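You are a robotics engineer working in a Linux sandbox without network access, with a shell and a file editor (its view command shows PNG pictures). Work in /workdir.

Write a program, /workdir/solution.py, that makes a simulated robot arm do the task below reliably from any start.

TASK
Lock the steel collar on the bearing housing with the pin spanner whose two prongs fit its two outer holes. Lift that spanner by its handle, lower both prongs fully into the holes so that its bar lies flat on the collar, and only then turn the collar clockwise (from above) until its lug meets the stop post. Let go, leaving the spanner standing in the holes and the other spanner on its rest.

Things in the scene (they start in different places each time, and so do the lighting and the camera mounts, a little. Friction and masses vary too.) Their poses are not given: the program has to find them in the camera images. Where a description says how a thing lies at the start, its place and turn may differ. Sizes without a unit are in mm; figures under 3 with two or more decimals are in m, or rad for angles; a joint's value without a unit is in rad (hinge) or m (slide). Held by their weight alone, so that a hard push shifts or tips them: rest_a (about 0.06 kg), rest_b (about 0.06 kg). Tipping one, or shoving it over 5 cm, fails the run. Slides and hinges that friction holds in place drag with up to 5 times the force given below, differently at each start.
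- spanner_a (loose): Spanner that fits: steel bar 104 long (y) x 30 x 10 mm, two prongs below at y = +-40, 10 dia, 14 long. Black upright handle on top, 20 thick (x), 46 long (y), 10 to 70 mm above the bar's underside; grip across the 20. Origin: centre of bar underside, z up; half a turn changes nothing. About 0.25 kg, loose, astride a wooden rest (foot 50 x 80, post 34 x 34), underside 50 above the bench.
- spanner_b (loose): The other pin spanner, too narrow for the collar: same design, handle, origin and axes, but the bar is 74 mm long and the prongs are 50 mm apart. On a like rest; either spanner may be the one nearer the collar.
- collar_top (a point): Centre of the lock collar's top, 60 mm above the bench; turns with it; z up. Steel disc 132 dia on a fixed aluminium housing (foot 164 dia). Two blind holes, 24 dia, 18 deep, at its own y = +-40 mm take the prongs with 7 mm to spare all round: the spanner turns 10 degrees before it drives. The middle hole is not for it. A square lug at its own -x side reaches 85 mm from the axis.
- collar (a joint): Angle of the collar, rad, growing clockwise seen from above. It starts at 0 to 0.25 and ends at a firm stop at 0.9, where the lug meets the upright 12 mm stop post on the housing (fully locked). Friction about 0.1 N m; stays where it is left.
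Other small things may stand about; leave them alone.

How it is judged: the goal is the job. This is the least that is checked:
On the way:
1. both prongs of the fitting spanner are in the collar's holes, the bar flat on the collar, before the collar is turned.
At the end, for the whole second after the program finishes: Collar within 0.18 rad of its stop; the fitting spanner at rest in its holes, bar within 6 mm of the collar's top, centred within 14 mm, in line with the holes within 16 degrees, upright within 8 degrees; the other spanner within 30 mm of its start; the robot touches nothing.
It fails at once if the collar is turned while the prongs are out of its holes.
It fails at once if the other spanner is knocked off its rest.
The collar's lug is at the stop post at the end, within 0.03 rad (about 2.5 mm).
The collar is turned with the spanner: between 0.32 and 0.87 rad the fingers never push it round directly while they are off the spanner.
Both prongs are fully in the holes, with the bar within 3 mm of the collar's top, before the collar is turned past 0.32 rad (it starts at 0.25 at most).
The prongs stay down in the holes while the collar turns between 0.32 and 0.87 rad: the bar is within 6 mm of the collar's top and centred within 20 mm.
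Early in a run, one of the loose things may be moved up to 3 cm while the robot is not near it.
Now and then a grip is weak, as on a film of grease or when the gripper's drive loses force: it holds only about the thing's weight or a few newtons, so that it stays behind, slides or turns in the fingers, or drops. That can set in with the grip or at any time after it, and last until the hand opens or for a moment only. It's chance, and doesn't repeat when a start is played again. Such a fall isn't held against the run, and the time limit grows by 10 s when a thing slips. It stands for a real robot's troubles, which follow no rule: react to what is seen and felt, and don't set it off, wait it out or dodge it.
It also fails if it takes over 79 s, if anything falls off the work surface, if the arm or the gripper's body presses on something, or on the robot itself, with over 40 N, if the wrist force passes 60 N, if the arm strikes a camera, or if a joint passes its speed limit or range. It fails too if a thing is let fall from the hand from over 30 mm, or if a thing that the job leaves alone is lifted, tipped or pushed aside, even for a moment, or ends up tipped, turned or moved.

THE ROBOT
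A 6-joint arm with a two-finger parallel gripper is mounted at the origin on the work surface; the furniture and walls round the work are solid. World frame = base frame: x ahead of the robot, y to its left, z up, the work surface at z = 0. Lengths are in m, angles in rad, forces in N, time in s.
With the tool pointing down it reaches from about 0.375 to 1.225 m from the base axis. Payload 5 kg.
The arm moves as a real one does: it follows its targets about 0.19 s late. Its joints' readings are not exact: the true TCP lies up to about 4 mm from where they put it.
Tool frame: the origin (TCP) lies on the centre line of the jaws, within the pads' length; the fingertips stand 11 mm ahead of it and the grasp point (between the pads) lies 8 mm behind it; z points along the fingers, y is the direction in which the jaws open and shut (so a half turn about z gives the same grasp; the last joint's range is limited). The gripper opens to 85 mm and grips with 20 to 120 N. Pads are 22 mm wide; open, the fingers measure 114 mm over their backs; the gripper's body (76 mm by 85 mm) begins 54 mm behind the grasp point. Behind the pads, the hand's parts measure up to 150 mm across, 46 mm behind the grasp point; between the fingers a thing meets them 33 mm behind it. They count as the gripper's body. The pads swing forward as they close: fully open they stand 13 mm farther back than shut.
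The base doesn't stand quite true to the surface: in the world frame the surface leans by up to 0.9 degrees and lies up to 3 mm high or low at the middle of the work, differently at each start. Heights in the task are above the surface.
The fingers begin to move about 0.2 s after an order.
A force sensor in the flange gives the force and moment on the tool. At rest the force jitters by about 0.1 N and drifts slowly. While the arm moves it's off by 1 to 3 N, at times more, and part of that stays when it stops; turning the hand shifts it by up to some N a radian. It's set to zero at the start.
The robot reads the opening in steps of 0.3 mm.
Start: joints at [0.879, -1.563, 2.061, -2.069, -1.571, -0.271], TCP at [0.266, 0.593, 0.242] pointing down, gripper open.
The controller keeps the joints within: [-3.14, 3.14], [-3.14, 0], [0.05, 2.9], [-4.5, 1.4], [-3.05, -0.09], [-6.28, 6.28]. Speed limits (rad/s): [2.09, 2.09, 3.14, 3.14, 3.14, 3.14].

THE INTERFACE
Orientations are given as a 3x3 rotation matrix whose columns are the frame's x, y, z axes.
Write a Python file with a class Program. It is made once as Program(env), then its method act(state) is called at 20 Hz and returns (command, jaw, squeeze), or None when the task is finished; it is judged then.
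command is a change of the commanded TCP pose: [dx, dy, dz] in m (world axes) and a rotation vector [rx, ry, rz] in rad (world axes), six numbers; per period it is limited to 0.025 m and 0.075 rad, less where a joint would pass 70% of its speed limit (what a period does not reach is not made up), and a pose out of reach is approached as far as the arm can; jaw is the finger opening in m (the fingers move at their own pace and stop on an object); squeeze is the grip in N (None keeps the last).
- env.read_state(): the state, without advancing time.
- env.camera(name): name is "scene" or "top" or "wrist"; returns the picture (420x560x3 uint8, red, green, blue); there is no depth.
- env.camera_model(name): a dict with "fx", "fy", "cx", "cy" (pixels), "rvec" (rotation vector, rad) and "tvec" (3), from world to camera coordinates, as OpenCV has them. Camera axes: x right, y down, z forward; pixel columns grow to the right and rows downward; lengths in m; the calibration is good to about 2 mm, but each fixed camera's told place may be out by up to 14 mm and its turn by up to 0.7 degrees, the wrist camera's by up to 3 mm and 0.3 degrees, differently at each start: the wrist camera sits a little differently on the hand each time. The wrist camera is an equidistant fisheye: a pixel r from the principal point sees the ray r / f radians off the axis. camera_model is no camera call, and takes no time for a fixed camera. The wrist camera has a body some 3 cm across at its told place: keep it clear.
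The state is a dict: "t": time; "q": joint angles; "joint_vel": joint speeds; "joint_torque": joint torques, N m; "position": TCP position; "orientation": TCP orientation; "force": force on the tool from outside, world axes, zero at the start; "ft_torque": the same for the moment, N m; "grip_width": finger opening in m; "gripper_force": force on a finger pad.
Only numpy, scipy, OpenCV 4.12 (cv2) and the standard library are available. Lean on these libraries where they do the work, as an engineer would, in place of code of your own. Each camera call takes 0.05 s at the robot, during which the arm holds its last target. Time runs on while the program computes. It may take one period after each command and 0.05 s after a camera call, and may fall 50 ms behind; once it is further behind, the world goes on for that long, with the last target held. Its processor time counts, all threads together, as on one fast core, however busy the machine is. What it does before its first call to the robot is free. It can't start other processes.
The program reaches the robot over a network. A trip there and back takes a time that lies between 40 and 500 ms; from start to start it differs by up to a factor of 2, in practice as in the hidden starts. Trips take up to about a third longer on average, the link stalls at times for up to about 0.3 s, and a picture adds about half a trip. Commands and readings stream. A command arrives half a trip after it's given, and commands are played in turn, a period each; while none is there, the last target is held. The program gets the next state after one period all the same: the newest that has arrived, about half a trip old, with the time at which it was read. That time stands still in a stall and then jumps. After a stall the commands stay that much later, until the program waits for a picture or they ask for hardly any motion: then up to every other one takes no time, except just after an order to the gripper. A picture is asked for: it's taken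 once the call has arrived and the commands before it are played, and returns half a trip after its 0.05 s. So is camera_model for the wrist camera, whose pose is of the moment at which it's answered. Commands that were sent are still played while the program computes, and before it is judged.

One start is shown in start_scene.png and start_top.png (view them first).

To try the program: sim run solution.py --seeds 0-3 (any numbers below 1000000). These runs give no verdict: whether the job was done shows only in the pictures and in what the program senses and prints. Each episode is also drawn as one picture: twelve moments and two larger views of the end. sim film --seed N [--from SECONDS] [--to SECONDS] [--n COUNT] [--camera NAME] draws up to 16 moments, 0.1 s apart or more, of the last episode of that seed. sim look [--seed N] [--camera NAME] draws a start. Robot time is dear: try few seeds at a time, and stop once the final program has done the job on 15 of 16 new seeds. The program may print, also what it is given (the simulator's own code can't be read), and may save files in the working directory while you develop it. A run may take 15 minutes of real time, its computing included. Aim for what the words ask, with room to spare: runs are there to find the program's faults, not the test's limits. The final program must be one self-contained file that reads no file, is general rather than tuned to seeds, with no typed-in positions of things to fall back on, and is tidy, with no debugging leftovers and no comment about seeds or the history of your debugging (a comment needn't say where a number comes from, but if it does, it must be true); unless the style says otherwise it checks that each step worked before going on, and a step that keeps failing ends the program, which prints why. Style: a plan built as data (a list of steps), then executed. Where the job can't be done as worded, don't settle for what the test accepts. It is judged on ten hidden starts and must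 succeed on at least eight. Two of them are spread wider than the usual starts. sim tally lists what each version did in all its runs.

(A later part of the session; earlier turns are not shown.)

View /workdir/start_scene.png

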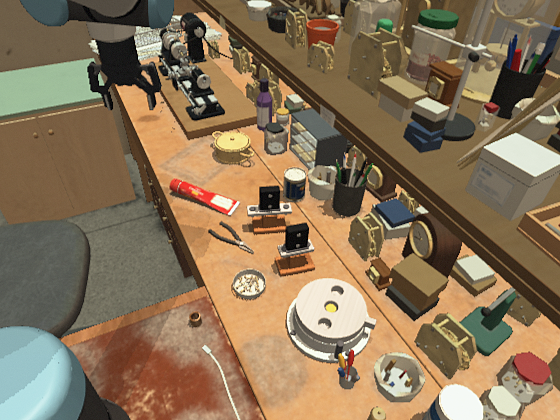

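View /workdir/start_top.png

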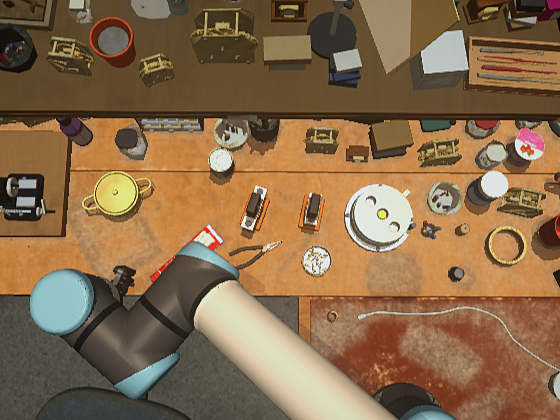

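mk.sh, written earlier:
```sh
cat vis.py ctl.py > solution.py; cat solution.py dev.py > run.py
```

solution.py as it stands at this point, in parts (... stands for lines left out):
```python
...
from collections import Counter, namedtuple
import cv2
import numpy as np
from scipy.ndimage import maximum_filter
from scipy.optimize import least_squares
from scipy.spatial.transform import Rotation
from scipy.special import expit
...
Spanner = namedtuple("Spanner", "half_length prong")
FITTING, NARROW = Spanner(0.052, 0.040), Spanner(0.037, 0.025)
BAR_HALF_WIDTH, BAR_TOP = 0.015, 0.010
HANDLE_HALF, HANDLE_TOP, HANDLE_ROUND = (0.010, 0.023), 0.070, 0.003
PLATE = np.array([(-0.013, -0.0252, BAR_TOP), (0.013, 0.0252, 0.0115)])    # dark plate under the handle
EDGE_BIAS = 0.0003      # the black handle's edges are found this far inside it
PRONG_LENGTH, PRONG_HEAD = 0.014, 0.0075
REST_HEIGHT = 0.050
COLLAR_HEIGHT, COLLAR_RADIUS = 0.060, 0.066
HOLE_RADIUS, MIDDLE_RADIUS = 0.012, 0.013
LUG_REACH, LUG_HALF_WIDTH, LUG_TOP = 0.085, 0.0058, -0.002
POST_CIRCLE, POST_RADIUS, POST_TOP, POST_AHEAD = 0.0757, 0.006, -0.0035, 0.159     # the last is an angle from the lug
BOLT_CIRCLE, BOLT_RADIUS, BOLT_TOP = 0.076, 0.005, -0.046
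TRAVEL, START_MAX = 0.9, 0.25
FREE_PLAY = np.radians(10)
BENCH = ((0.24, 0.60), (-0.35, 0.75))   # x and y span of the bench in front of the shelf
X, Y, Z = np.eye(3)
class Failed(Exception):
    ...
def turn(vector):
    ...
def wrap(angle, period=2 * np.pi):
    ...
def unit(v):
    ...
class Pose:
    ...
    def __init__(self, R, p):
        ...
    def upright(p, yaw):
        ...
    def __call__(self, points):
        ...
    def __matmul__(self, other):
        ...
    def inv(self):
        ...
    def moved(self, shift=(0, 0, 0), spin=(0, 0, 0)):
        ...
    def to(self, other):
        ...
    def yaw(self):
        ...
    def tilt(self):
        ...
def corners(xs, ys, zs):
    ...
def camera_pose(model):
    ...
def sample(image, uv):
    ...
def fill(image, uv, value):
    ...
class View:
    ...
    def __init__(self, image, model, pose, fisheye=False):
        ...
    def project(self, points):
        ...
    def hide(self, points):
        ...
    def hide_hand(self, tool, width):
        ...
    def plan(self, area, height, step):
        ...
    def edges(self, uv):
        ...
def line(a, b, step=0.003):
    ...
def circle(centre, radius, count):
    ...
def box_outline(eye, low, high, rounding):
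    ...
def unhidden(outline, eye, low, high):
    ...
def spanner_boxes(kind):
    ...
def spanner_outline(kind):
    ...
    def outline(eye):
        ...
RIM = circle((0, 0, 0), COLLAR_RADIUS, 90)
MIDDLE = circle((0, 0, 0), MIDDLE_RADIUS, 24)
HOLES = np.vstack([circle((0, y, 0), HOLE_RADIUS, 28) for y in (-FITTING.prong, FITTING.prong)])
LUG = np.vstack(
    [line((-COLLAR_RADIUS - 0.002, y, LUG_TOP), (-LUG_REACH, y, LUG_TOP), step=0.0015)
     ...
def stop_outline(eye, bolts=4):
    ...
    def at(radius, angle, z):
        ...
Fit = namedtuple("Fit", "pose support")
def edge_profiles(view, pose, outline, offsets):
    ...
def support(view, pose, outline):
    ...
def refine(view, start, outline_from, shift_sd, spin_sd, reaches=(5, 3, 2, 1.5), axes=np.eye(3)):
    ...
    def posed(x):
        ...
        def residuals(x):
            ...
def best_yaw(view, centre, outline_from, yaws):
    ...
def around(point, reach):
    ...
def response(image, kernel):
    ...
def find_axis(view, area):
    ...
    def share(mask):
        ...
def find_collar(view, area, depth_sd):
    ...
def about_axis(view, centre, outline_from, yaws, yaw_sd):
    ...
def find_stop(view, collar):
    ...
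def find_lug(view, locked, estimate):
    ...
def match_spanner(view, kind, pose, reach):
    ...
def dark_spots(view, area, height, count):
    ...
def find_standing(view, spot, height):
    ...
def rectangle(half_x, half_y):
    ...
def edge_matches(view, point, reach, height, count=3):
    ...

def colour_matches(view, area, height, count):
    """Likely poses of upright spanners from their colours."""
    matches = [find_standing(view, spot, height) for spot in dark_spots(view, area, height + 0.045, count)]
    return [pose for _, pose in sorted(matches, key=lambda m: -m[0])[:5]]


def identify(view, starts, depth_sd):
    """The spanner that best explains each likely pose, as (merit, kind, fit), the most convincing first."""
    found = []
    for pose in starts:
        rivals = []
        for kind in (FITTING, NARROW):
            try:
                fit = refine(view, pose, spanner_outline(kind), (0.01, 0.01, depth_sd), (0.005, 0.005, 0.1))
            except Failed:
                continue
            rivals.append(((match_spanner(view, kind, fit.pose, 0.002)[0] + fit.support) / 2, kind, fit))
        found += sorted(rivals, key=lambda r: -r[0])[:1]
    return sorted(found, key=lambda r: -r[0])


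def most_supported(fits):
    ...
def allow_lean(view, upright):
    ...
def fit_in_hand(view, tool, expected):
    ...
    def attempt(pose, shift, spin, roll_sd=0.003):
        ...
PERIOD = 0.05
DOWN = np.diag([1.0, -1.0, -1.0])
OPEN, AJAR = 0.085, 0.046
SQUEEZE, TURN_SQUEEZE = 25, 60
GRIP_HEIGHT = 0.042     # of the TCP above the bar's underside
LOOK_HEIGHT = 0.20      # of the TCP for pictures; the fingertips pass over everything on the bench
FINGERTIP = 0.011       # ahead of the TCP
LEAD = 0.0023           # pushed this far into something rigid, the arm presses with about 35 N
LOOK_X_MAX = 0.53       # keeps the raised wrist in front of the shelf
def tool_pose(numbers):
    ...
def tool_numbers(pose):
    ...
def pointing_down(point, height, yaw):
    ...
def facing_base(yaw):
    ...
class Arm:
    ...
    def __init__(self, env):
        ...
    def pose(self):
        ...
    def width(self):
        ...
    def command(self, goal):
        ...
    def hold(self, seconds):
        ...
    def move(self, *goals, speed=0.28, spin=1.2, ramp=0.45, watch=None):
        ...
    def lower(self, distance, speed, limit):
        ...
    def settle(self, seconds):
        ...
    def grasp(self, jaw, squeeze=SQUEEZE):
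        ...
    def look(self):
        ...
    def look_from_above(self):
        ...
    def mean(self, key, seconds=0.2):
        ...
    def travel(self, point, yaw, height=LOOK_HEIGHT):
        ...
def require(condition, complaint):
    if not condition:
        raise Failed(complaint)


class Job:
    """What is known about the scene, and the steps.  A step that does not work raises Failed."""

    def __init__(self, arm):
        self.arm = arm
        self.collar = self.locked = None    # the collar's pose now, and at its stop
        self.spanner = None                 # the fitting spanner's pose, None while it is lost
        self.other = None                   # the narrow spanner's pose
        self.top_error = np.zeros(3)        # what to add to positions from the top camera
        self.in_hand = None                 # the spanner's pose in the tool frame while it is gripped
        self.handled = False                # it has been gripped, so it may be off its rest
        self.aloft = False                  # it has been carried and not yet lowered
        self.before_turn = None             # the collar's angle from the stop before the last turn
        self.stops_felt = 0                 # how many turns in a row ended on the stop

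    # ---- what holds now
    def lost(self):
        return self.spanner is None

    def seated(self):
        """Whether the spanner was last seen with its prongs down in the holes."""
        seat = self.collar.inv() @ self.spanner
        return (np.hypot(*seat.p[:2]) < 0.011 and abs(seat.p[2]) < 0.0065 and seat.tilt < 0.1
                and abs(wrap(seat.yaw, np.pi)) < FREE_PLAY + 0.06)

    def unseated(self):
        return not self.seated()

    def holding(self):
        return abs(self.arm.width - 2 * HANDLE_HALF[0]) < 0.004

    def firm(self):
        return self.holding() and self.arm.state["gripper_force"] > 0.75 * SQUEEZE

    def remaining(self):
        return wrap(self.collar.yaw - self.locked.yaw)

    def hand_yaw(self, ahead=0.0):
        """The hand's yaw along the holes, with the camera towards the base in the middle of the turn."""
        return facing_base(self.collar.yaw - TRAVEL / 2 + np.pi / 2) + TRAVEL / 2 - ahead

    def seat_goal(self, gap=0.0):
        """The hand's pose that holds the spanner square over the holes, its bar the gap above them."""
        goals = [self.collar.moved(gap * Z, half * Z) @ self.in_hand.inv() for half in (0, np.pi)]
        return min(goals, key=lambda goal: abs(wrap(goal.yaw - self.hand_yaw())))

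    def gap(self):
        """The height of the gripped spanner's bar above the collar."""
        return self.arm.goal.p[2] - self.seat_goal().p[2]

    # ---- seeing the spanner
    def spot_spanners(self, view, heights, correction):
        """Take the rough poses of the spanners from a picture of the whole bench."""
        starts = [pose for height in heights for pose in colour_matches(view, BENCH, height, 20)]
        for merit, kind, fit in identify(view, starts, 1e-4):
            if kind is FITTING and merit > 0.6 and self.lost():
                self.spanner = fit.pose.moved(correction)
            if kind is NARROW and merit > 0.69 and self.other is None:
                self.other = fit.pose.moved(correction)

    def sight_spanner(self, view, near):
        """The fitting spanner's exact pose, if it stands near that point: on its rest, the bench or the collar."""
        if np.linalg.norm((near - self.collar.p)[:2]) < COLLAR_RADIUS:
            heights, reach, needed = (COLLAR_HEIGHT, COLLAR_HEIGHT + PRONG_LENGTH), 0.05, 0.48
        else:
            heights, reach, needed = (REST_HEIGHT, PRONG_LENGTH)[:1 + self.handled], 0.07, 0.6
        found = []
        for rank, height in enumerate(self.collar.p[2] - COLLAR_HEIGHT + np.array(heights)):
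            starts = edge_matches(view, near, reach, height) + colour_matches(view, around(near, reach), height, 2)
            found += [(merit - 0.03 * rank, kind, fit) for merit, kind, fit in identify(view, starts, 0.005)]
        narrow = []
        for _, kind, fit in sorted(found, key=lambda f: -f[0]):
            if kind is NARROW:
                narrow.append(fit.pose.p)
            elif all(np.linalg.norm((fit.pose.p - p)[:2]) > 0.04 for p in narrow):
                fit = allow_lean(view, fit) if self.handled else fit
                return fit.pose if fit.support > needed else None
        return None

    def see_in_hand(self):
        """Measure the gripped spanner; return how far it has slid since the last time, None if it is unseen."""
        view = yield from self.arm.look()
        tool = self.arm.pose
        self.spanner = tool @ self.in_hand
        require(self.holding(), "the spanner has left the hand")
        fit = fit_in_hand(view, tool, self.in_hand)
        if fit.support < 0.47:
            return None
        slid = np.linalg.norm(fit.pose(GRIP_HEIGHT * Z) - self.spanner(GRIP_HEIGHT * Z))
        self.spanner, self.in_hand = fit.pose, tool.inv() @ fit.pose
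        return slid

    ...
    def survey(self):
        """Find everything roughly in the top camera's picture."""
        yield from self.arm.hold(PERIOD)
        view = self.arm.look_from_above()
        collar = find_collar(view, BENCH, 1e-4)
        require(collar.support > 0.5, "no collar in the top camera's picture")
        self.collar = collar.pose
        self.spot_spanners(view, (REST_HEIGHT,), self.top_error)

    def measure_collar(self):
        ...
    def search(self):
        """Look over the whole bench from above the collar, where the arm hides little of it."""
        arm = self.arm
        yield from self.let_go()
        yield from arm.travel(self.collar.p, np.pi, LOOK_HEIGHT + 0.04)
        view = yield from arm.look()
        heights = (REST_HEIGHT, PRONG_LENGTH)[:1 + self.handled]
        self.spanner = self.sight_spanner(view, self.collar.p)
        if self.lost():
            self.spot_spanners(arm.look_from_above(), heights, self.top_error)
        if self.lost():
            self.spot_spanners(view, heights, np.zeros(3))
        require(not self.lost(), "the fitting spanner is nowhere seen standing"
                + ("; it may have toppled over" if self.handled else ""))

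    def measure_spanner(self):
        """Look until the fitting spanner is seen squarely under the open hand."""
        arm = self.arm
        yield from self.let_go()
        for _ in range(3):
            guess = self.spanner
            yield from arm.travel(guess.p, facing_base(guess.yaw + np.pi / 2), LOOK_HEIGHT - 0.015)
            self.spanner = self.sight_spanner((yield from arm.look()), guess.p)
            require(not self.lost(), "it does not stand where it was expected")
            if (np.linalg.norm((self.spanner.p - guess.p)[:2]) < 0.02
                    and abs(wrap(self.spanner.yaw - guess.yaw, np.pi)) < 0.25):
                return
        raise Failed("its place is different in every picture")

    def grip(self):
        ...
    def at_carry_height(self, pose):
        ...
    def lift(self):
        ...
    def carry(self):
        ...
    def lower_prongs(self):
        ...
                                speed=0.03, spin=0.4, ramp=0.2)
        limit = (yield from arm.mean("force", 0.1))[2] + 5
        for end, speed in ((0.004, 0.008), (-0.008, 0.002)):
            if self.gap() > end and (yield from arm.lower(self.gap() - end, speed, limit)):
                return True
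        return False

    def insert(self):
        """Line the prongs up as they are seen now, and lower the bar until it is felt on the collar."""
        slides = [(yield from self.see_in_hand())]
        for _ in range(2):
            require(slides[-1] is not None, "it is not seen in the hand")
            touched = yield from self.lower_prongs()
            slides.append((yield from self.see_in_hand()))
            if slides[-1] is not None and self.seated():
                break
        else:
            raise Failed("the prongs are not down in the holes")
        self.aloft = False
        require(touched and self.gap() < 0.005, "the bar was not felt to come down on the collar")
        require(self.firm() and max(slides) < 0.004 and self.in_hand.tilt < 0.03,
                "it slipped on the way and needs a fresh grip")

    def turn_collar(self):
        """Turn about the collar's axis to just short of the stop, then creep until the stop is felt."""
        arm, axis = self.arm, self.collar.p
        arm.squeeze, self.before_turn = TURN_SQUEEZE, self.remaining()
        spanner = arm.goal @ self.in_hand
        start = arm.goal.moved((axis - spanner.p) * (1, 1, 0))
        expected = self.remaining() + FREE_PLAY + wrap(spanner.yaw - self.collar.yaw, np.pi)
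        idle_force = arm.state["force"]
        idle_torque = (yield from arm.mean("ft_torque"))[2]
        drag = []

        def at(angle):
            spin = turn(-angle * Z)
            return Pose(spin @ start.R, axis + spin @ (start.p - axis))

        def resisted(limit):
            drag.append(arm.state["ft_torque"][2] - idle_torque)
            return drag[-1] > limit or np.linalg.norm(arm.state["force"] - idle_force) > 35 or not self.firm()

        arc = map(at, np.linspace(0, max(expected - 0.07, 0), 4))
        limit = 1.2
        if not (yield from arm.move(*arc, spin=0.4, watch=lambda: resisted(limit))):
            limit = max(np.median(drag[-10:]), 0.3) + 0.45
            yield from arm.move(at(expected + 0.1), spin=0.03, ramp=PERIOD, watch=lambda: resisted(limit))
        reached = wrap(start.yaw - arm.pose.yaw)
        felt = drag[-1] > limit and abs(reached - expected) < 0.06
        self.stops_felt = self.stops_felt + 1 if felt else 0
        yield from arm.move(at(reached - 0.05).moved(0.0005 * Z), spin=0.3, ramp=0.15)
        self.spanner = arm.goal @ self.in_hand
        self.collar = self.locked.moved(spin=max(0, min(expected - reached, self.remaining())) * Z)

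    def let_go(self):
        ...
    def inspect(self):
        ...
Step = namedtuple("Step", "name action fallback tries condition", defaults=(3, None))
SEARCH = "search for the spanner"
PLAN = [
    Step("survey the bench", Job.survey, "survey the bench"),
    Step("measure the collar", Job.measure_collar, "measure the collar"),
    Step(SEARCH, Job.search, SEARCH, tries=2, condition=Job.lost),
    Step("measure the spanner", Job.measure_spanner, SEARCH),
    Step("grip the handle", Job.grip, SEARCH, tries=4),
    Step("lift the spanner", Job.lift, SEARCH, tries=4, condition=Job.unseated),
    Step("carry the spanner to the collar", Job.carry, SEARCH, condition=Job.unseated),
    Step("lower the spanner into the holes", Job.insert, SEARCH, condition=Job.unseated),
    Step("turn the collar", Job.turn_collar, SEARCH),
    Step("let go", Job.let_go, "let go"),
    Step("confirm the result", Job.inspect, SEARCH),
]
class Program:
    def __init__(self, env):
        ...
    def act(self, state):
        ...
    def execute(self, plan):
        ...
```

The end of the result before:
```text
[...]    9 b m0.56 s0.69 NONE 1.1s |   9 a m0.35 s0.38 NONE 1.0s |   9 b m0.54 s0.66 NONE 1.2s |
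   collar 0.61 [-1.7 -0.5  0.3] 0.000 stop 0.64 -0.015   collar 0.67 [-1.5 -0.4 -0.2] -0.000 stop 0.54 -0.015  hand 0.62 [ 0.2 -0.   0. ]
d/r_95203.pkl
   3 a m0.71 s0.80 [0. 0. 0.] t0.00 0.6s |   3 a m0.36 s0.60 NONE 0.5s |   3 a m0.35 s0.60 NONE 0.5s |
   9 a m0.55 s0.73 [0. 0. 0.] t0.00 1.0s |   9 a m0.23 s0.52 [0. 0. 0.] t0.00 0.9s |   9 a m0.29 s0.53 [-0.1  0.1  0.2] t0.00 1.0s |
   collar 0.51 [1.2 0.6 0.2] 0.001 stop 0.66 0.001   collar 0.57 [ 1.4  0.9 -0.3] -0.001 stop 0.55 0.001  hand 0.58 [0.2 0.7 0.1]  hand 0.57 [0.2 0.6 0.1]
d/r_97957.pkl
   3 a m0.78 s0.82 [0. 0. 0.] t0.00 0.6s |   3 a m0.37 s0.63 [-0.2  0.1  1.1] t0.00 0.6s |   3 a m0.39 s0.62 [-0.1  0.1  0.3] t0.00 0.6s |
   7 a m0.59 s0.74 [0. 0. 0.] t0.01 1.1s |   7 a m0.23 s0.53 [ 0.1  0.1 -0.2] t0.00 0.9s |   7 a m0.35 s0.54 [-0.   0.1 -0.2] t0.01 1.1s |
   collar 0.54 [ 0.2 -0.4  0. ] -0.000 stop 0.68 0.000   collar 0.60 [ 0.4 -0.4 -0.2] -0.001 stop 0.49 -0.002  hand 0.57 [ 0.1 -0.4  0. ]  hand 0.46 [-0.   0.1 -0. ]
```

```bash
cd /workdir; python3 - <<'E'
s=open('vis.py').read()
def rep(a,b):
    global s
    assert a in s,a
    s=s.replace(a,b)
rep("def identify(view, starts, depth_sd):","def identify(view, starts, depth_sd, kinds=(FITTING, NARROW)):")
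rep('''    found = []
    for pose in starts:
        rivals = []
        for kind in (FITTING, NARROW):''','''    trust = 0.2 if view.fisheye else 0.5    # in colours, as against edges
    found = []
    for pose in starts:
        rivals = []
        for kind in kinds:''')
rep('''            rivals.append(((match_spanner(view, kind, fit.pose, 0.002)[0] + fit.support) / 2, kind, fit))
''','''            colours, _ = match_spanner(view, kind, fit.pose, 0.002)
            rivals.append((trust * colours + (1 - trust) * fit.support, kind, fit))
''')
open('vis.py','w').write(s)
s=open('ctl.py').read()
rep('''            heights, reach, needed = (COLLAR_HEIGHT, COLLAR_HEIGHT + PRONG_LENGTH), 0.05, 0.48
''','''            heights = (COLLAR_HEIGHT, COLLAR_HEIGHT + PRONG_LENGTH)
            kinds, reach, needed = (FITTING,), 0.05, 0.48
''')
rep('''            heights, reach, needed = (REST_HEIGHT, PRONG_LENGTH)[:1 + self.handled], 0.07, 0.6
''','''            heights = self.bench_heights()
            kinds, reach, needed = (FITTING, NARROW), 0.07, 0.55
''')
rep('''            found += [(merit - 0.03 * rank, kind, fit) for merit, kind, fit in identify(view, starts, 0.005)]
''','''            found += [(merit - 0.03 * rank, kind, fit) for merit, kind, fit in identify(view, starts, 0.005, kinds)]
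''')
rep('''    def spot_spanners(self, view, heights, correction):''','''    def bench_heights(self):
        """How high the bar may be above the bench: on its rest or, once handled, on its prongs."""
        return (REST_HEIGHT, PRONG_LENGTH) if self.handled else (REST_HEIGHT,)

    def spot_spanners(self, view, correction):''')
rep("for height in heights for pose in colour_matches(view, BENCH","for height in self.bench_heights() for pose in colour_matches(view, BENCH")
rep("self.spot_spanners(view, (REST_HEIGHT,), self.top_error)","self.spot_spanners(view, self.top_error)")
rep("        heights = (REST_HEIGHT, PRONG_LENGTH)[:1 + self.handled]\n","")
rep("look_from_above(), heights, self","look_from_above(), self")
rep("(view, heights, np.zeros(3))","(view, np.zeros(3))")
rep('''    def see_in_hand(self):''','''    def look_for_spanner(self, near, yaw, height):
        """Sight the spanner from above the point, or else from either side of it; return the last picture."""
        for aside in (0, 0.035, -0.035):
            yield from self.arm.travel(near + aside * turn(yaw * Z) @ Y, yaw, height)
            view = yield from self.arm.look()
            self.spanner = self.sight_spanner(view, near)
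            if not self.lost():
                return view
        raise Failed("the spanner does not stand where it was expected")

    def see_in_hand(self):''')
rep('''            yield from arm.travel(guess.p, facing_base(guess.yaw + np.pi / 2), LOOK_HEIGHT - 0.015)
            self.spanner = self.sight_spanner((yield from arm.look()), guess.p)
            require(not self.lost(), "it does not stand where it was expected")
''','''            yield from self.look_for_spanner(guess.p, facing_base(guess.yaw + np.pi / 2), LOOK_HEIGHT - 0.015)
''')
rep('''open hand."""
        arm = self.arm
''','''open hand."""
''')
rep('''        arm = self.arm
        yield from arm.travel(self.collar.p, arm.goal.yaw, LOOK_HEIGHT - 0.025)
        view = yield from arm.look()
        self.spanner = self.sight_spanner(view, self.collar.p)
        require(not self.lost(), "the spanner is not seen on the collar")
''','''        view = yield from self.look_for_spanner(self.collar.p, self.arm.goal.yaw, LOOK_HEIGHT - 0.025)
''')
rep("fit.support < 0.47","fit.support < 0.44")
a=s.index("    def insert(self)");b=s.index("    def turn_collar")
s=s[:a]+'''    def insert(self):
        """Line the prongs up as they are seen now, and lower the bar until it is felt on the collar.

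        If the pictures are too poor, the height of the contact still tells: any slip makes it come early.
        """
        slides = [(yield from self.see_in_hand())]
        for _ in range(2):
            touched = yield from self.lower_prongs()
            slides.append((yield from self.see_in_hand()))
            if self.seated():
                break
        require(self.seated(), "the prongs are not down in the holes")
        self.aloft = False
        require(touched and self.gap() < 0.005, "the bar was not felt to come down on the collar")
        require(self.firm() and max(slid or 0 for slid in slides) < 0.004 and self.in_hand.tilt < 0.03,
                "it slipped on the way and needs a fresh grip")

'''+s[b:]
open('ctl.py','w').write(s)
E
sh mk.sh; awk 'length>120' solution.py; python3 t6.py | grep -v collar | cut -c1-170;  sim run solution.py --seeds 301 | grep -v drawn; sim run solution.py --seeds 305 | grep -v drawn
```

```text
d/r_1319.pkl
   3 a m0.74 s0.80 [0. 0. 0.] t0.00 0.6s |   3 a m0.52 s0.63 [-0.1  0.1  1.1] t0.00 0.5s |   3 a m0.51 s0.61 [-0.3  0.2  1.1] t0.00 0.5s |
   7 a m0.60 s0.67 [0. 0. 0.] t0.01 0.9s |   7 a m0.37 s0.48 [-0.   0.1  0.2] t0.00 0.8s |   7 a m0.39 s0.47 NONE 0.8s |
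d/r_25703.pkl
   3 a m0.82 s0.84 [0. 0. 0.] t0.00 0.6s |   3 a m0.54 s0.64 [-0.1 -0.1  0.6] t0.00 0.6s |   3 a m0.62 s0.69 [ 0.1  0.  -0.1] t0.00 0.6s |
   7 a m0.70 s0.76 [0. 0. 0.] t0.00 0.9s |   7 a m0.45 s0.58 [-0.2  0.   0.4] t0.00 0.8s |   7 a m0.50 s0.57 [ 0.3  0.  -0.3] t0.00 0.9s |
d/r_3883.pkl
   3 a m0.75 s0.82 [0. 0. 0.] t0.00 0.5s |   3 a m0.53 s0.64 [ 0.  -0.   0.2] t0.00 0.5s |   3 a m0.51 s0.62 [-0.1 -0.   0.7] t0.00 0.5s |
   8 a m0.64 s0.73 [0. 0. 0.] t0.01 1.0s |   8 a m0.40 s0.52 [-0.   0.1  0.5] t0.01 0.8s |   8 a m0.44 s0.53 [ 0.1  0.1 -0.3] t0.01 0.9s |
d/r_41801.pkl
   3 a m0.76 s0.80 [0. 0. 0.] t0.00 0.6s |   3 a m0.51 s0.61 [-0.1 -0.1  0.7] t0.00 0.6s |   3 a m0.51 s0.60 [ 0.  -0.   0.2] t0.00 0.5s |
   10 a m0.65 s0.73 [0. 0. 0.] t0.00 0.9s |   10 a m0.40 s0.52 [0.  0.1 0.1] t0.00 0.8s |   10 a m0.43 s0.53 [-0.8  0.6  5. ] t0.00 0.8s |
d/r_4456.pkl
   3 a m0.84 s0.84 [0. 0. 0.] t0.01 0.6s |   3 a m0.56 s0.65 [-0.1  0.   0.3] t0.00 0.6s |   3 a m0.61 s0.66 [ 0.1 -0.  -0.3] t0.00 0.6s |
   7 a m0.69 s0.75 [0. 0. 0.] t0.00 0.9s |   7 a m0.43 s0.55 [-0.1  0.1  0.4] t0.00 0.8s |   7 a m0.49 s0.55 [ 1.   0.3 -1.1] t0.00 0.9s |
d/r_62203.pkl
   3 a m0.82 s0.83 [0. 0. 0.] t0.00 0.6s |   3 b m0.79 s0.80 [-0.1  0.   0.1] t0.00 0.6s |   3 b m0.80 s0.81 [ 0.1 -0.  -0.2] t0.00 0.6s |
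   7 a m0.74 s0.81 [0. 0. 0.] t0.00 0.9s |   7 a m0.47 s0.61 [-0.2  0.1  0.8] t0.00 0.8s |   7 a m0.48 s0.54 [ 0.2 -0.2  0.7] t0.02 0.9s |
d/r_63070.pkl
   3 a m0.85 s0.86 [0. 0. 0.] t0.00 0.5s |   3 a m0.58 s0.68 [-0.1  0.   0.6] t0.00 0.5s |   3 a m0.61 s0.68 [ 0.1  0.  -0.5] t0.00 0.6s |
   9 a m0.74 s0.80 [0. 0. 0.] t0.01 0.9s |   9 a m0.47 s0.61 [-0.2  0.2  0.7] t0.01 0.8s |   9 a m0.54 s0.61 [0.  0.3 0.4] t0.00 0.9s |
d/r_68123.pkl
   3 a m0.81 s0.83 [0. 0. 0.] t0.00 0.6s |   3 a m0.50 s0.60 [ 0.1  0.1 -0.5] t0.00 0.6s |   3 a m0.57 s0.61 [ 0.4  0.2 -1.7] t0.00 0.6s |
   7 a m0.65 s0.72 [0. 0. 0.] t0.00 0.9s |   7 a m0.39 s0.51 [-0.2  0.1  0.8] t0.00 0.8s |   7 a m0.47 s0.52 [ 0. -0.  0.] t0.00 0.9s |
d/r_74456.pkl
   3 a m0.73 s0.79 [0. 0. 0.] t0.01 0.5s |   3 a m0.49 s0.59 [-0.  -0.1  0.2] t0.00 0.5s |   3 a m0.46 s0.57 [ 0.1 -0.  -0. ] t0.00 0.5s |
   7 a m0.59 s0.66 [0. 0. 0.] t0.00 0.9s |   7 a m0.35 s0.46 NONE 0.8s |   7 a m0.37 s0.46 NONE 0.8s |
d/r_74567.pkl
   3 a m0.84 s0.85 [0. 0. 0.] t0.00 0.6s |   3 b m0.75 s0.79 [-0.1  0.   0.3] t0.00 0.6s |   3 b m0.78 s0.81 [ 0.  -0.  -0.2] t0.00 0.6s |
   10 a m0.72 s0.78 [0. 0. 0.] t0.00 0.9s |   10 a m0.47 s0.60 [-0.2  0.1  0.8] t0.00 0.8s |   10 a m0.52 s0.60 [ 0.  -0.  -0.1] t0.00 0.9s |
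d/r_83679.pkl
   3 a m0.83 s0.83 [0. 0. 0.] t0.00 0.6s |   3 b m0.78 s0.79 [-0.  -0.   0.2] t0.00 0.6s |   3 b m0.78 s0.78 [ 0.2  0.  -0.7] t0.00 0.6s |
   11 b m0.82 s0.81 NONE 1.1s |   11 b m0.47 s0.47 NONE 1.2s |   11 b m0.49 s0.58 NONE 1.0s |
d/r_84673.pkl
   3 a m0.84 s0.85 [0. 0. 0.] t0.00 0.5s |   3 a m0.57 s0.67 [-0.   0.   0.2] t0.00 0.6s |   3 a m0.61 s0.67 [ 0.   0.  -0.2] t0.00 0.6s |
   12 a m0.43 s0.42 NONE 0.9s |   12 a m0.31 s0.33 NONE 0.9s |   12 a m0.34 s0.36 NONE 1.0s |
d/r_85539.pkl
   3 a m0.85 s0.86 [0. 0. 0.] t0.00 0.6s |   3 b m0.64 s0.61 [0. 0. 0.] t0.00 0.6s |   3 a m0.65 s0.69 [ 0.1  0.  -0.3] t0.00 0.6s |
   9 a m0.72 s0.78 [0. 0. 0.] t0.00 0.9s |   9 a m0.46 s0.58 [-0.2  0.1  0.6] t0.00 0.9s |   9 a m0.55 s0.60 [-0.   0.  -0.1] t0.00 0.9s |
d/r_86795.pkl
   3 a m0.82 s0.81 [0. 0. 0.] t0.00 0.6s |   3 a m0.50 s0.59 [ 0.2 -0.1 -0.7] t0.00 0.6s |   3 a m0.56 s0.60 [ 0.2 -0.1 -0.9] t0.00 0.6s |
   8 a m0.59 s0.64 [0. 0. 0.] t0.00 0.9s |   8 a m0.33 s0.43 NONE 0.8s |   8 a m0.42 s0.45 NONE 0.9s |
d/r_93788.pkl
   3 a m0.65 s0.76 [0. 0. 0.] t0.00 0.5s |   3 a m0.47 s0.55 [-0.  -0.  -0.1] t0.00 0.5s |   3 a m0.46 s0.56 [ 0.   0.  -0.1] t0.00 0.5s |
d/r_95173.pkl
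   3 a m0.84 s0.85 [0. 0. 0.] t0.00 0.6s |   3 a m0.58 s0.67 [ 0.  -0.   0.1] t0.00 0.6s |   3 a m0.68 s0.71 [ 0.3 -0.1 -0.7] t0.01 0.6s |
   9 a m0.48 s0.56 [0. 0. 0.] t0.00 0.9s |   9 a m0.35 s0.38 NONE 0.9s |   9 a m0.47 s0.52 [  2.   -2.4 -13.6] t0.00 0.9s |
d/r_95203.pkl
   3 a m0.77 s0.80 [0. 0. 0.] t0.00 0.6s |   3 a m0.50 s0.60 [-0.   0.   0.2] t0.00 0.5s |   3 a m0.50 s0.60 [-0.   0.   0.1] t0.00 0.5s |
   9 a m0.66 s0.73 [0. 0. 0.] t0.00 0.9s |   9 a m0.40 s0.52 [-0.   0.   0.1] t0.00 0.8s |   9 a m0.43 s0.53 [-0.1  0.1  0. ] t0.00 0.9s |
d/r_97957.pkl
   3 a m0.80 s0.82 [0. 0. 0.] t0.00 0.6s |   3 a m0.53 s0.63 [-0.2  0.1  1.2] t0.00 0.6s |   3 a m0.52 s0.61 [-0.1  0.1  0.4] t0.00 0.6s |
   7 a m0.68 s0.75 [0. 0. 0.] t0.01 0.9s |   7 a m0.41 s0.53 [0.1 0.1 0.1] t0.00 0.8s |   7 a m0.47 s0.54 [-0.   0.1  0.1] t0.01 0.9s |
seed 301: ran (48.42 s, 2.65 s of it while the program computed)
  peaks (forces smoothed over 0.04 s; joint_speed as a share of its limit): {'wrist_N': 22.1, 'joint_speed': 0.46}
  printed:
    Done: the spanner stands in the holes, the lug is 0.001 rad from the post and the stop was felt.
1 run
seed 305: ran (45.0 s, 2.81 s of it while the program computed)
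  peaks (forces smoothed over 0.04 s; joint_speed as a share of its limit): {'wrist_N': 15.28, 'joint_speed': 0.4}
  printed:
    Done: the spanner stands in the holes, the lug is -0.008 rad from the post and the stop was felt.
1 run
```

```bash
cd /workdir; python3 - <<'E'
s=open('ctl.py').read()
def rep(a,b):
    global s
    assert a in s,a
    s=s.replace(a,b)
rep('''            heights = (COLLAR_HEIGHT, COLLAR_HEIGHT + PRONG_LENGTH)
            kinds, reach, needed = (FITTING,), 0.05, 0.48
''','''            heights, kinds, reach = (COLLAR_HEIGHT, COLLAR_HEIGHT + PRONG_LENGTH), (FITTING,), 0.05
''')
rep('''            heights = self.bench_heights()
            kinds, reach, needed = (FITTING, NARROW), 0.07, 0.55
''','''            heights, kinds, reach = self.bench_heights(), (FITTING, NARROW), 0.07
''')
rep('''for merit, kind, fit in identify(view, starts, 0.005, kinds)]''','''for merit, kind, fit in identify(view, starts, 0.005, kinds)
                      if merit > 0.52]''')
rep('''                fit = allow_lean(view, fit) if self.handled else fit
                return fit.pose if fit.support > needed else None
''','''                return (allow_lean(view, fit) if self.handled else fit).pose
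''')
rep('''        self.spanner = self.sight_spanner(view, self.collar.p)
        if self.lost():''','''        if self.handled:
            self.spanner = self.sight_spanner(view, self.collar.p)
        if self.lost():''')
open('ctl.py','w').write(s)
E
sh mk.sh; awk 'length>120' solution.py; for r in 400-403 404-407; do sim run solution.py --seeds $r | grep -v "drawn\|printed"; done
```

```text
seed 400: ran (49.64 s, 2.7 s of it while the program computed)
  peaks (forces smoothed over 0.04 s; joint_speed as a share of its limit): {'wrist_N': 21.18, 'joint_speed': 0.39}
    Done: the spanner stands in the holes, the lug is -0.007 rad from the post and the stop was felt.
seed 401: ran (44.13 s, 2.72 s of it while the program computed)
  peaks (forces smoothed over 0.04 s; joint_speed as a share of its limit): {'wrist_N': 14.95, 'joint_speed': 0.42}
    Done: the spanner stands in the holes, the lug is -0.006 rad from the post and the stop was felt.
seed 402: ran (46.93 s, 2.76 s of it while the program computed)
  peaks (forces smoothed over 0.04 s; joint_speed as a share of its limit): {'wrist_N': 20.34, 'joint_speed': 0.4}
    Done: the spanner stands in the holes, the lug is -0.009 rad from the post and the stop was felt.
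seed 403: ran (48.04 s, 2.79 s of it while the program computed)
  peaks (forces smoothed over 0.04 s; joint_speed as a share of its limit): {'wrist_N': 5.47, 'joint_speed': 0.49}
    Done: the spanner stands in the holes, the lug is -0.001 rad from the post and the stop was felt.
4 run
seed 404: ran (46.36 s, 2.79 s of it while the program computed)
  peaks (forces smoothed over 0.04 s; joint_speed as a share of its limit): {'wrist_N': 17.24, 'joint_speed': 0.39}
    Done: the spanner stands in the holes, the lug is -0.008 rad from the post and the stop was felt.
seed 405: ran (45.68 s, 2.9 s of it while the program computed)
  peaks (forces smoothed over 0.04 s; joint_speed as a share of its limit): {'wrist_N': 6.62, 'joint_speed': 0.42}
    Done: the spanner stands in the holes, the lug is -0.009 rad from the post and the stop was felt.
seed 406: ran (50.05 s, 2.89 s of it while the program computed)
  peaks (forces smoothed over 0.04 s; joint_speed as a share of its limit): {'wrist_N': 20.94, 'joint_speed': 0.42}
    Done: the spanner stands in the holes, the lug is -0.006 rad from the post and the stop was felt.
seed 407: ran (56.77 s, 4.34 s of it while the program computed)
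  peaks (forces smoothed over 0.04 s; joint_speed as a share of its limit): {'wrist_N': 20.43, 'joint_speed': 0.39}
    16.6 s: could not lift the spanner: it slipped in the fingers, or the grip is weak
    Done: the spanner stands in the holes, the lug is -0.009 rad from the post and the stop was felt.
4 run
```

```bash
cd /workdir; for r in 408-411 412-415; do sim run solution.py --seeds $r | grep -v "drawn\|printed"; done; python3 -c "
import cv2,numpy as np,glob
im=[]
for s in range(400,416):
    a=cv2.imread(sorted(glob.glob(f'pics/film_*_{s}.png'))[-1])[675:]
    w=cv2.resize(a[115:315,215:415],(300,300),interpolation=cv2.INTER_CUBIC);t=cv2.resize(a[110:330,700:1060],(300,183))
    c=np.vstack([w,t]);cv2.putText(c,str(s),(4,20),0,.7,(0,255,255),2);im.append(c)
im+=[im[0]*0]*2
cv2.imwrite('m.png',np.vstack([np.hstack(im[i:i+6]) for i in (0,6,12)]))"
```

View /workdir/m.png

```text
seed 408: ran (47.0 s, 2.7 s of it while the program computed)
  peaks (forces smoothed over 0.04 s; joint_speed as a share of its limit): {'wrist_N': 18.01, 'joint_speed': 0.36}
    Done: the spanner stands in the holes, the lug is -0.010 rad from the post and the stop was felt.
seed 409: ran (44.58 s, 2.81 s of it while the program computed)
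  peaks (forces smoothed over 0.04 s; joint_speed as a share of its limit): {'wrist_N': 13.97, 'joint_speed': 0.42}
    Done: the spanner stands in the holes, the lug is -0.006 rad from the post and the stop was felt.
seed 410: ran (41.32 s, 2.75 s of it while the program computed)
  peaks (forces smoothed over 0.04 s; joint_speed as a share of its limit): {'wrist_N': 14.89, 'joint_speed': 0.4}
    Done: the spanner stands in the holes, the lug is -0.006 rad from the post and the stop was felt.
seed 411: ran (45.12 s, 2.73 s of it while the program computed)
  peaks (forces smoothed over 0.04 s; joint_speed as a share of its limit): {'wrist_N': 14.37, 'joint_speed': 0.43}
    Done: the spanner stands in the holes, the lug is -0.010 rad from the post and the stop was felt.
4 run
seed 412: ran (46.23 s, 2.73 s of it while the program computed)
  peaks (forces smoothed over 0.04 s; joint_speed as a share of its limit): {'wrist_N': 18.07, 'joint_speed': 0.38}
    Done: the spanner stands in the holes, the lug is -0.008 rad from the post and the stop was felt.
seed 413: ran (50.52 s, 2.83 s of it while the program computed)
  peaks (forces smoothed over 0.04 s; joint_speed as a share of its limit): {'wrist_N': 21.47, 'joint_speed': 0.38}
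    Done: the spanner stands in the holes, the lug is -0.009 rad from the post and the stop was felt.
seed 414: ran (45.27 s, 2.85 s of it while the program computed)
  peaks (forces smoothed over 0.04 s; joint_speed as a share of its limit): {'wrist_N': 19.85, 'joint_speed': 0.4}
    Done: the spanner stands in the holes, the lug is -0.007 rad from the post and the stop was felt.
seed 415: ran (47.6 s, 2.68 s of it while the program computed)
  peaks (forces smoothed over 0.04 s; joint_speed as a share of its limit): {'wrist_N': 20.18, 'joint_speed': 0.4}
    Done: the spanner stands in the holes, the lug is -0.011 rad from the post and the stop was felt.
4 run
```

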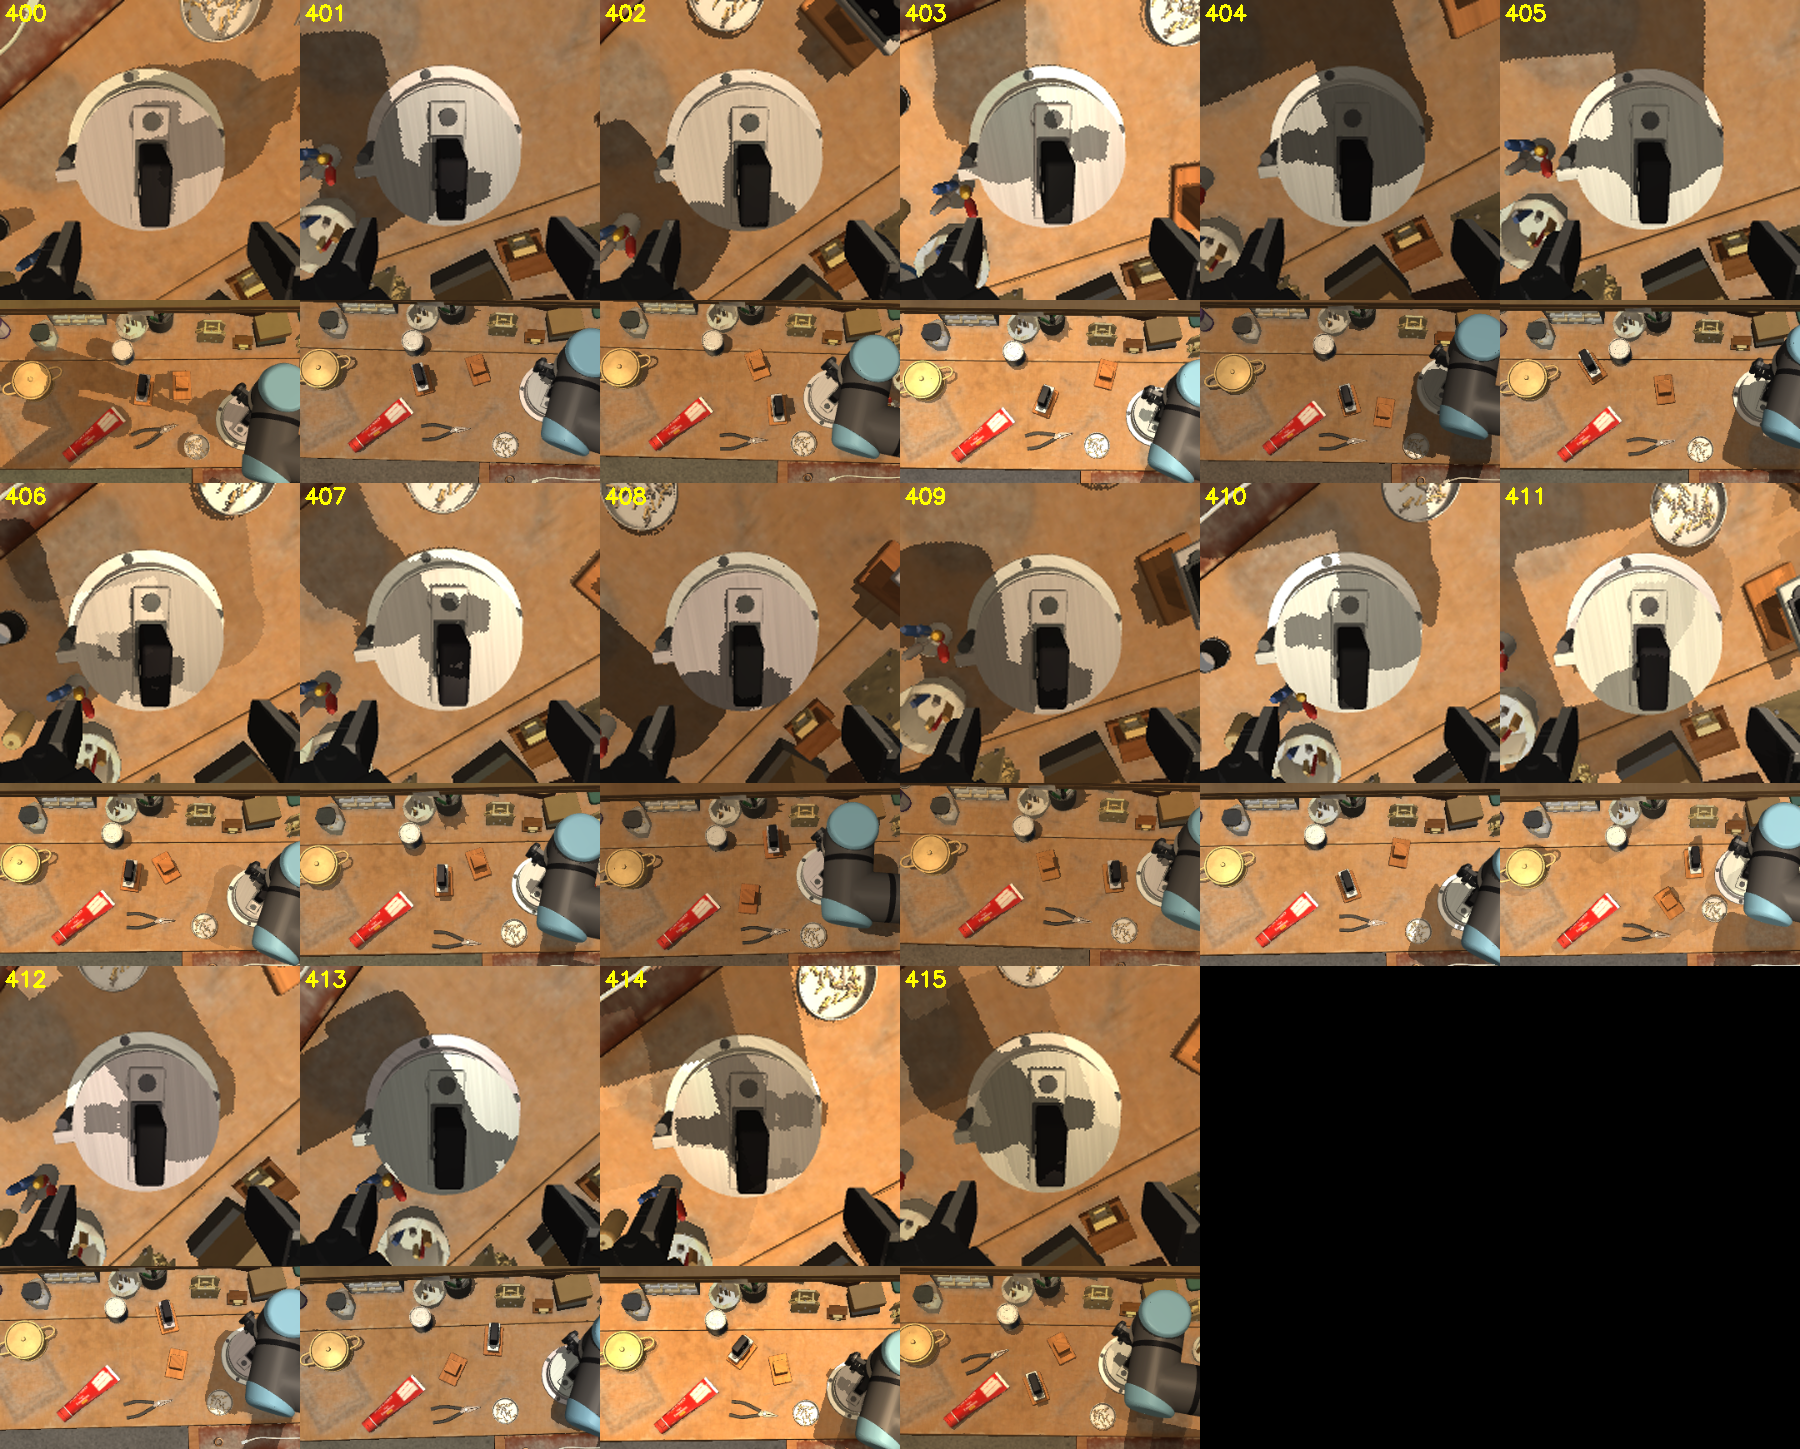

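```bash
cd /workdir; grep -n "print(\|open(\|seed\|pickle" solution.py; grep -n "#" solution.py | grep -v -- "----"; python3 - <<'E'
import ast,re
s=open('solution.py').read()
names=[n.name for n in ast.walk(ast.parse(s)) if isinstance(n,ast.FunctionDef)]+re.findall(r'\b[A-Z][A-Z_]{2,}\b',s)
print('unused:',{n for n in names if len(re.findall(r'\b'+n+r'\b',s))<2})
E
sim tally | tail -25
```

```text
1016:                print(f"{self.arm.state['t']:.1f} s: could not {step.name}: {why}")
1018:                    print(f"Giving up after {step.tries} tries.")
1021:        print(f"Done: the spanner stands in the holes, the lug is {self.job.remaining():.3f} rad from the post"
20:# Sizes that the task does not give were measured in the wrist camera's pictures.
25:PLATE = np.array([(-0.013, -0.0252, BAR_TOP), (0.013, 0.0252, 0.0115)])    # dark plate under the handle
26:EDGE_BIAS = 0.0003      # the black handle's edges are found this far inside it
32:POST_CIRCLE, POST_RADIUS, POST_TOP, POST_AHEAD = 0.0757, 0.006, -0.0035, 0.159     # the last is an angle from the lug
36:BENCH = ((0.24, 0.60), (-0.35, 0.75))   # x and y span of the bench in front of the shelf
171:# An outline is an array of rows: point and tangent, in the thing's frame.
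469:    trust = 0.2 if view.fisheye else 0.5    # in colours, as against edges
527:GRIP_HEIGHT = 0.042     # of the TCP above the bar's underside
528:LOOK_HEIGHT = 0.20      # of the TCP for pictures; the fingertips pass over everything on the bench
529:FINGERTIP = 0.011       # ahead of the TCP
530:LEAD = 0.0023           # pushed this far into something rigid, the arm presses with about 35 N
531:LOOK_X_MAX = 0.53       # keeps the raised wrist in front of the shelf
631:            self.goal = self.pose       # the controller has cut a motion short
666:        self.collar = self.locked = None    # the collar's pose now, and at its stop
667:        self.spanner = None                 # the fitting spanner's pose, None while it is lost
668:        self.other = None                   # the narrow spanner's pose
669:        self.top_error = np.zeros(3)        # what to add to positions from the top camera
670:        self.in_hand = None                 # the spanner's pose in the tool frame while it is gripped
671:        self.handled = False                # it has been gripped, so it may be off its rest
672:        self.aloft = False                  # it has been carried and not yet lowered
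673:        self.before_turn = None             # the collar's angle from the stop before the last turn
674:        self.stops_felt = 0                 # how many turns in a row ended on the stop
841:        # The pads leave the spanner its lean along the bar and square it in every other way.
847:            # Closing pads push the bar down, and its friction would then drag the collar.
969:        # A stop that was felt twice outweighs the picture.
975:# A step is left out unless its condition holds.  When it fails the plan goes on
976:# at its fallback; when it has used up its tries the program ends.
unused: {'INTER_LINEAR', 'BORDER_CONSTANT', '__matmul__', 'TM_CCORR', 'act', '__call__'}
versions 1-13: 23 runs
version 14, f_carry.py: 1 runs, on seeds 9; peak wrist force 12 N, highest fall 8 mm, largest shift of a thing to be left alone 0 mm
version 15, run.py: 4 runs, on seeds 100-103; peak wrist force 18 N, highest fall 0 mm, largest shift of a thing to be left alone 0 mm
version 16, f_lift.py: 1 runs, on seeds 100; peak wrist force 17 N, highest fall 2 mm, largest shift of a thing to be left alone 0 mm
version 17, f_lift.py: 1 runs, on seeds 103; peak wrist force 42 N, highest fall 3 mm, largest shift of a thing to be left alone 0 mm
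version 18, solution.py: 8 runs, on seeds 200-207; peak wrist force 33 N, highest fall 0 mm, largest shift of a thing to be left alone 0 mm
version 19, r2.py: 1 runs, on seeds 204; peak wrist force 15 N, highest fall 0 mm, largest shift of a thing to be left alone 0 mm
version 20, solution.py: 1 runs, on seeds 204; peak wrist force 15 N, highest fall 0 mm, largest shift of a thing to be left alone 0 mm
version 21, f_turn.py: 1 runs, on seeds 204; peak wrist force 16 N, highest fall 0 mm, largest shift of a thing to be left alone 0 mm
version 22, solution.py: 8 runs, on seeds 300-307; peak wrist force 20 N, highest fall 0 mm, largest shift of a thing to be left alone 0 mm
version 23, r2.py: 2 runs, on seeds 301,305; peak wrist force 14 N, highest fall 0 mm, largest shift of a thing to be left alone 0 mm
version 24, solution.py: 2 runs, on seeds 301,305; peak wrist force 22 N, highest fall 0 mm, largest shift of a thing to be left alone 0 mm
version 25, solution.py as it stands: 16 runs, on seeds 400-415; peak wrist force 22 N, highest fall 0 mm, largest shift of a thing to be left alone 0 mm
```

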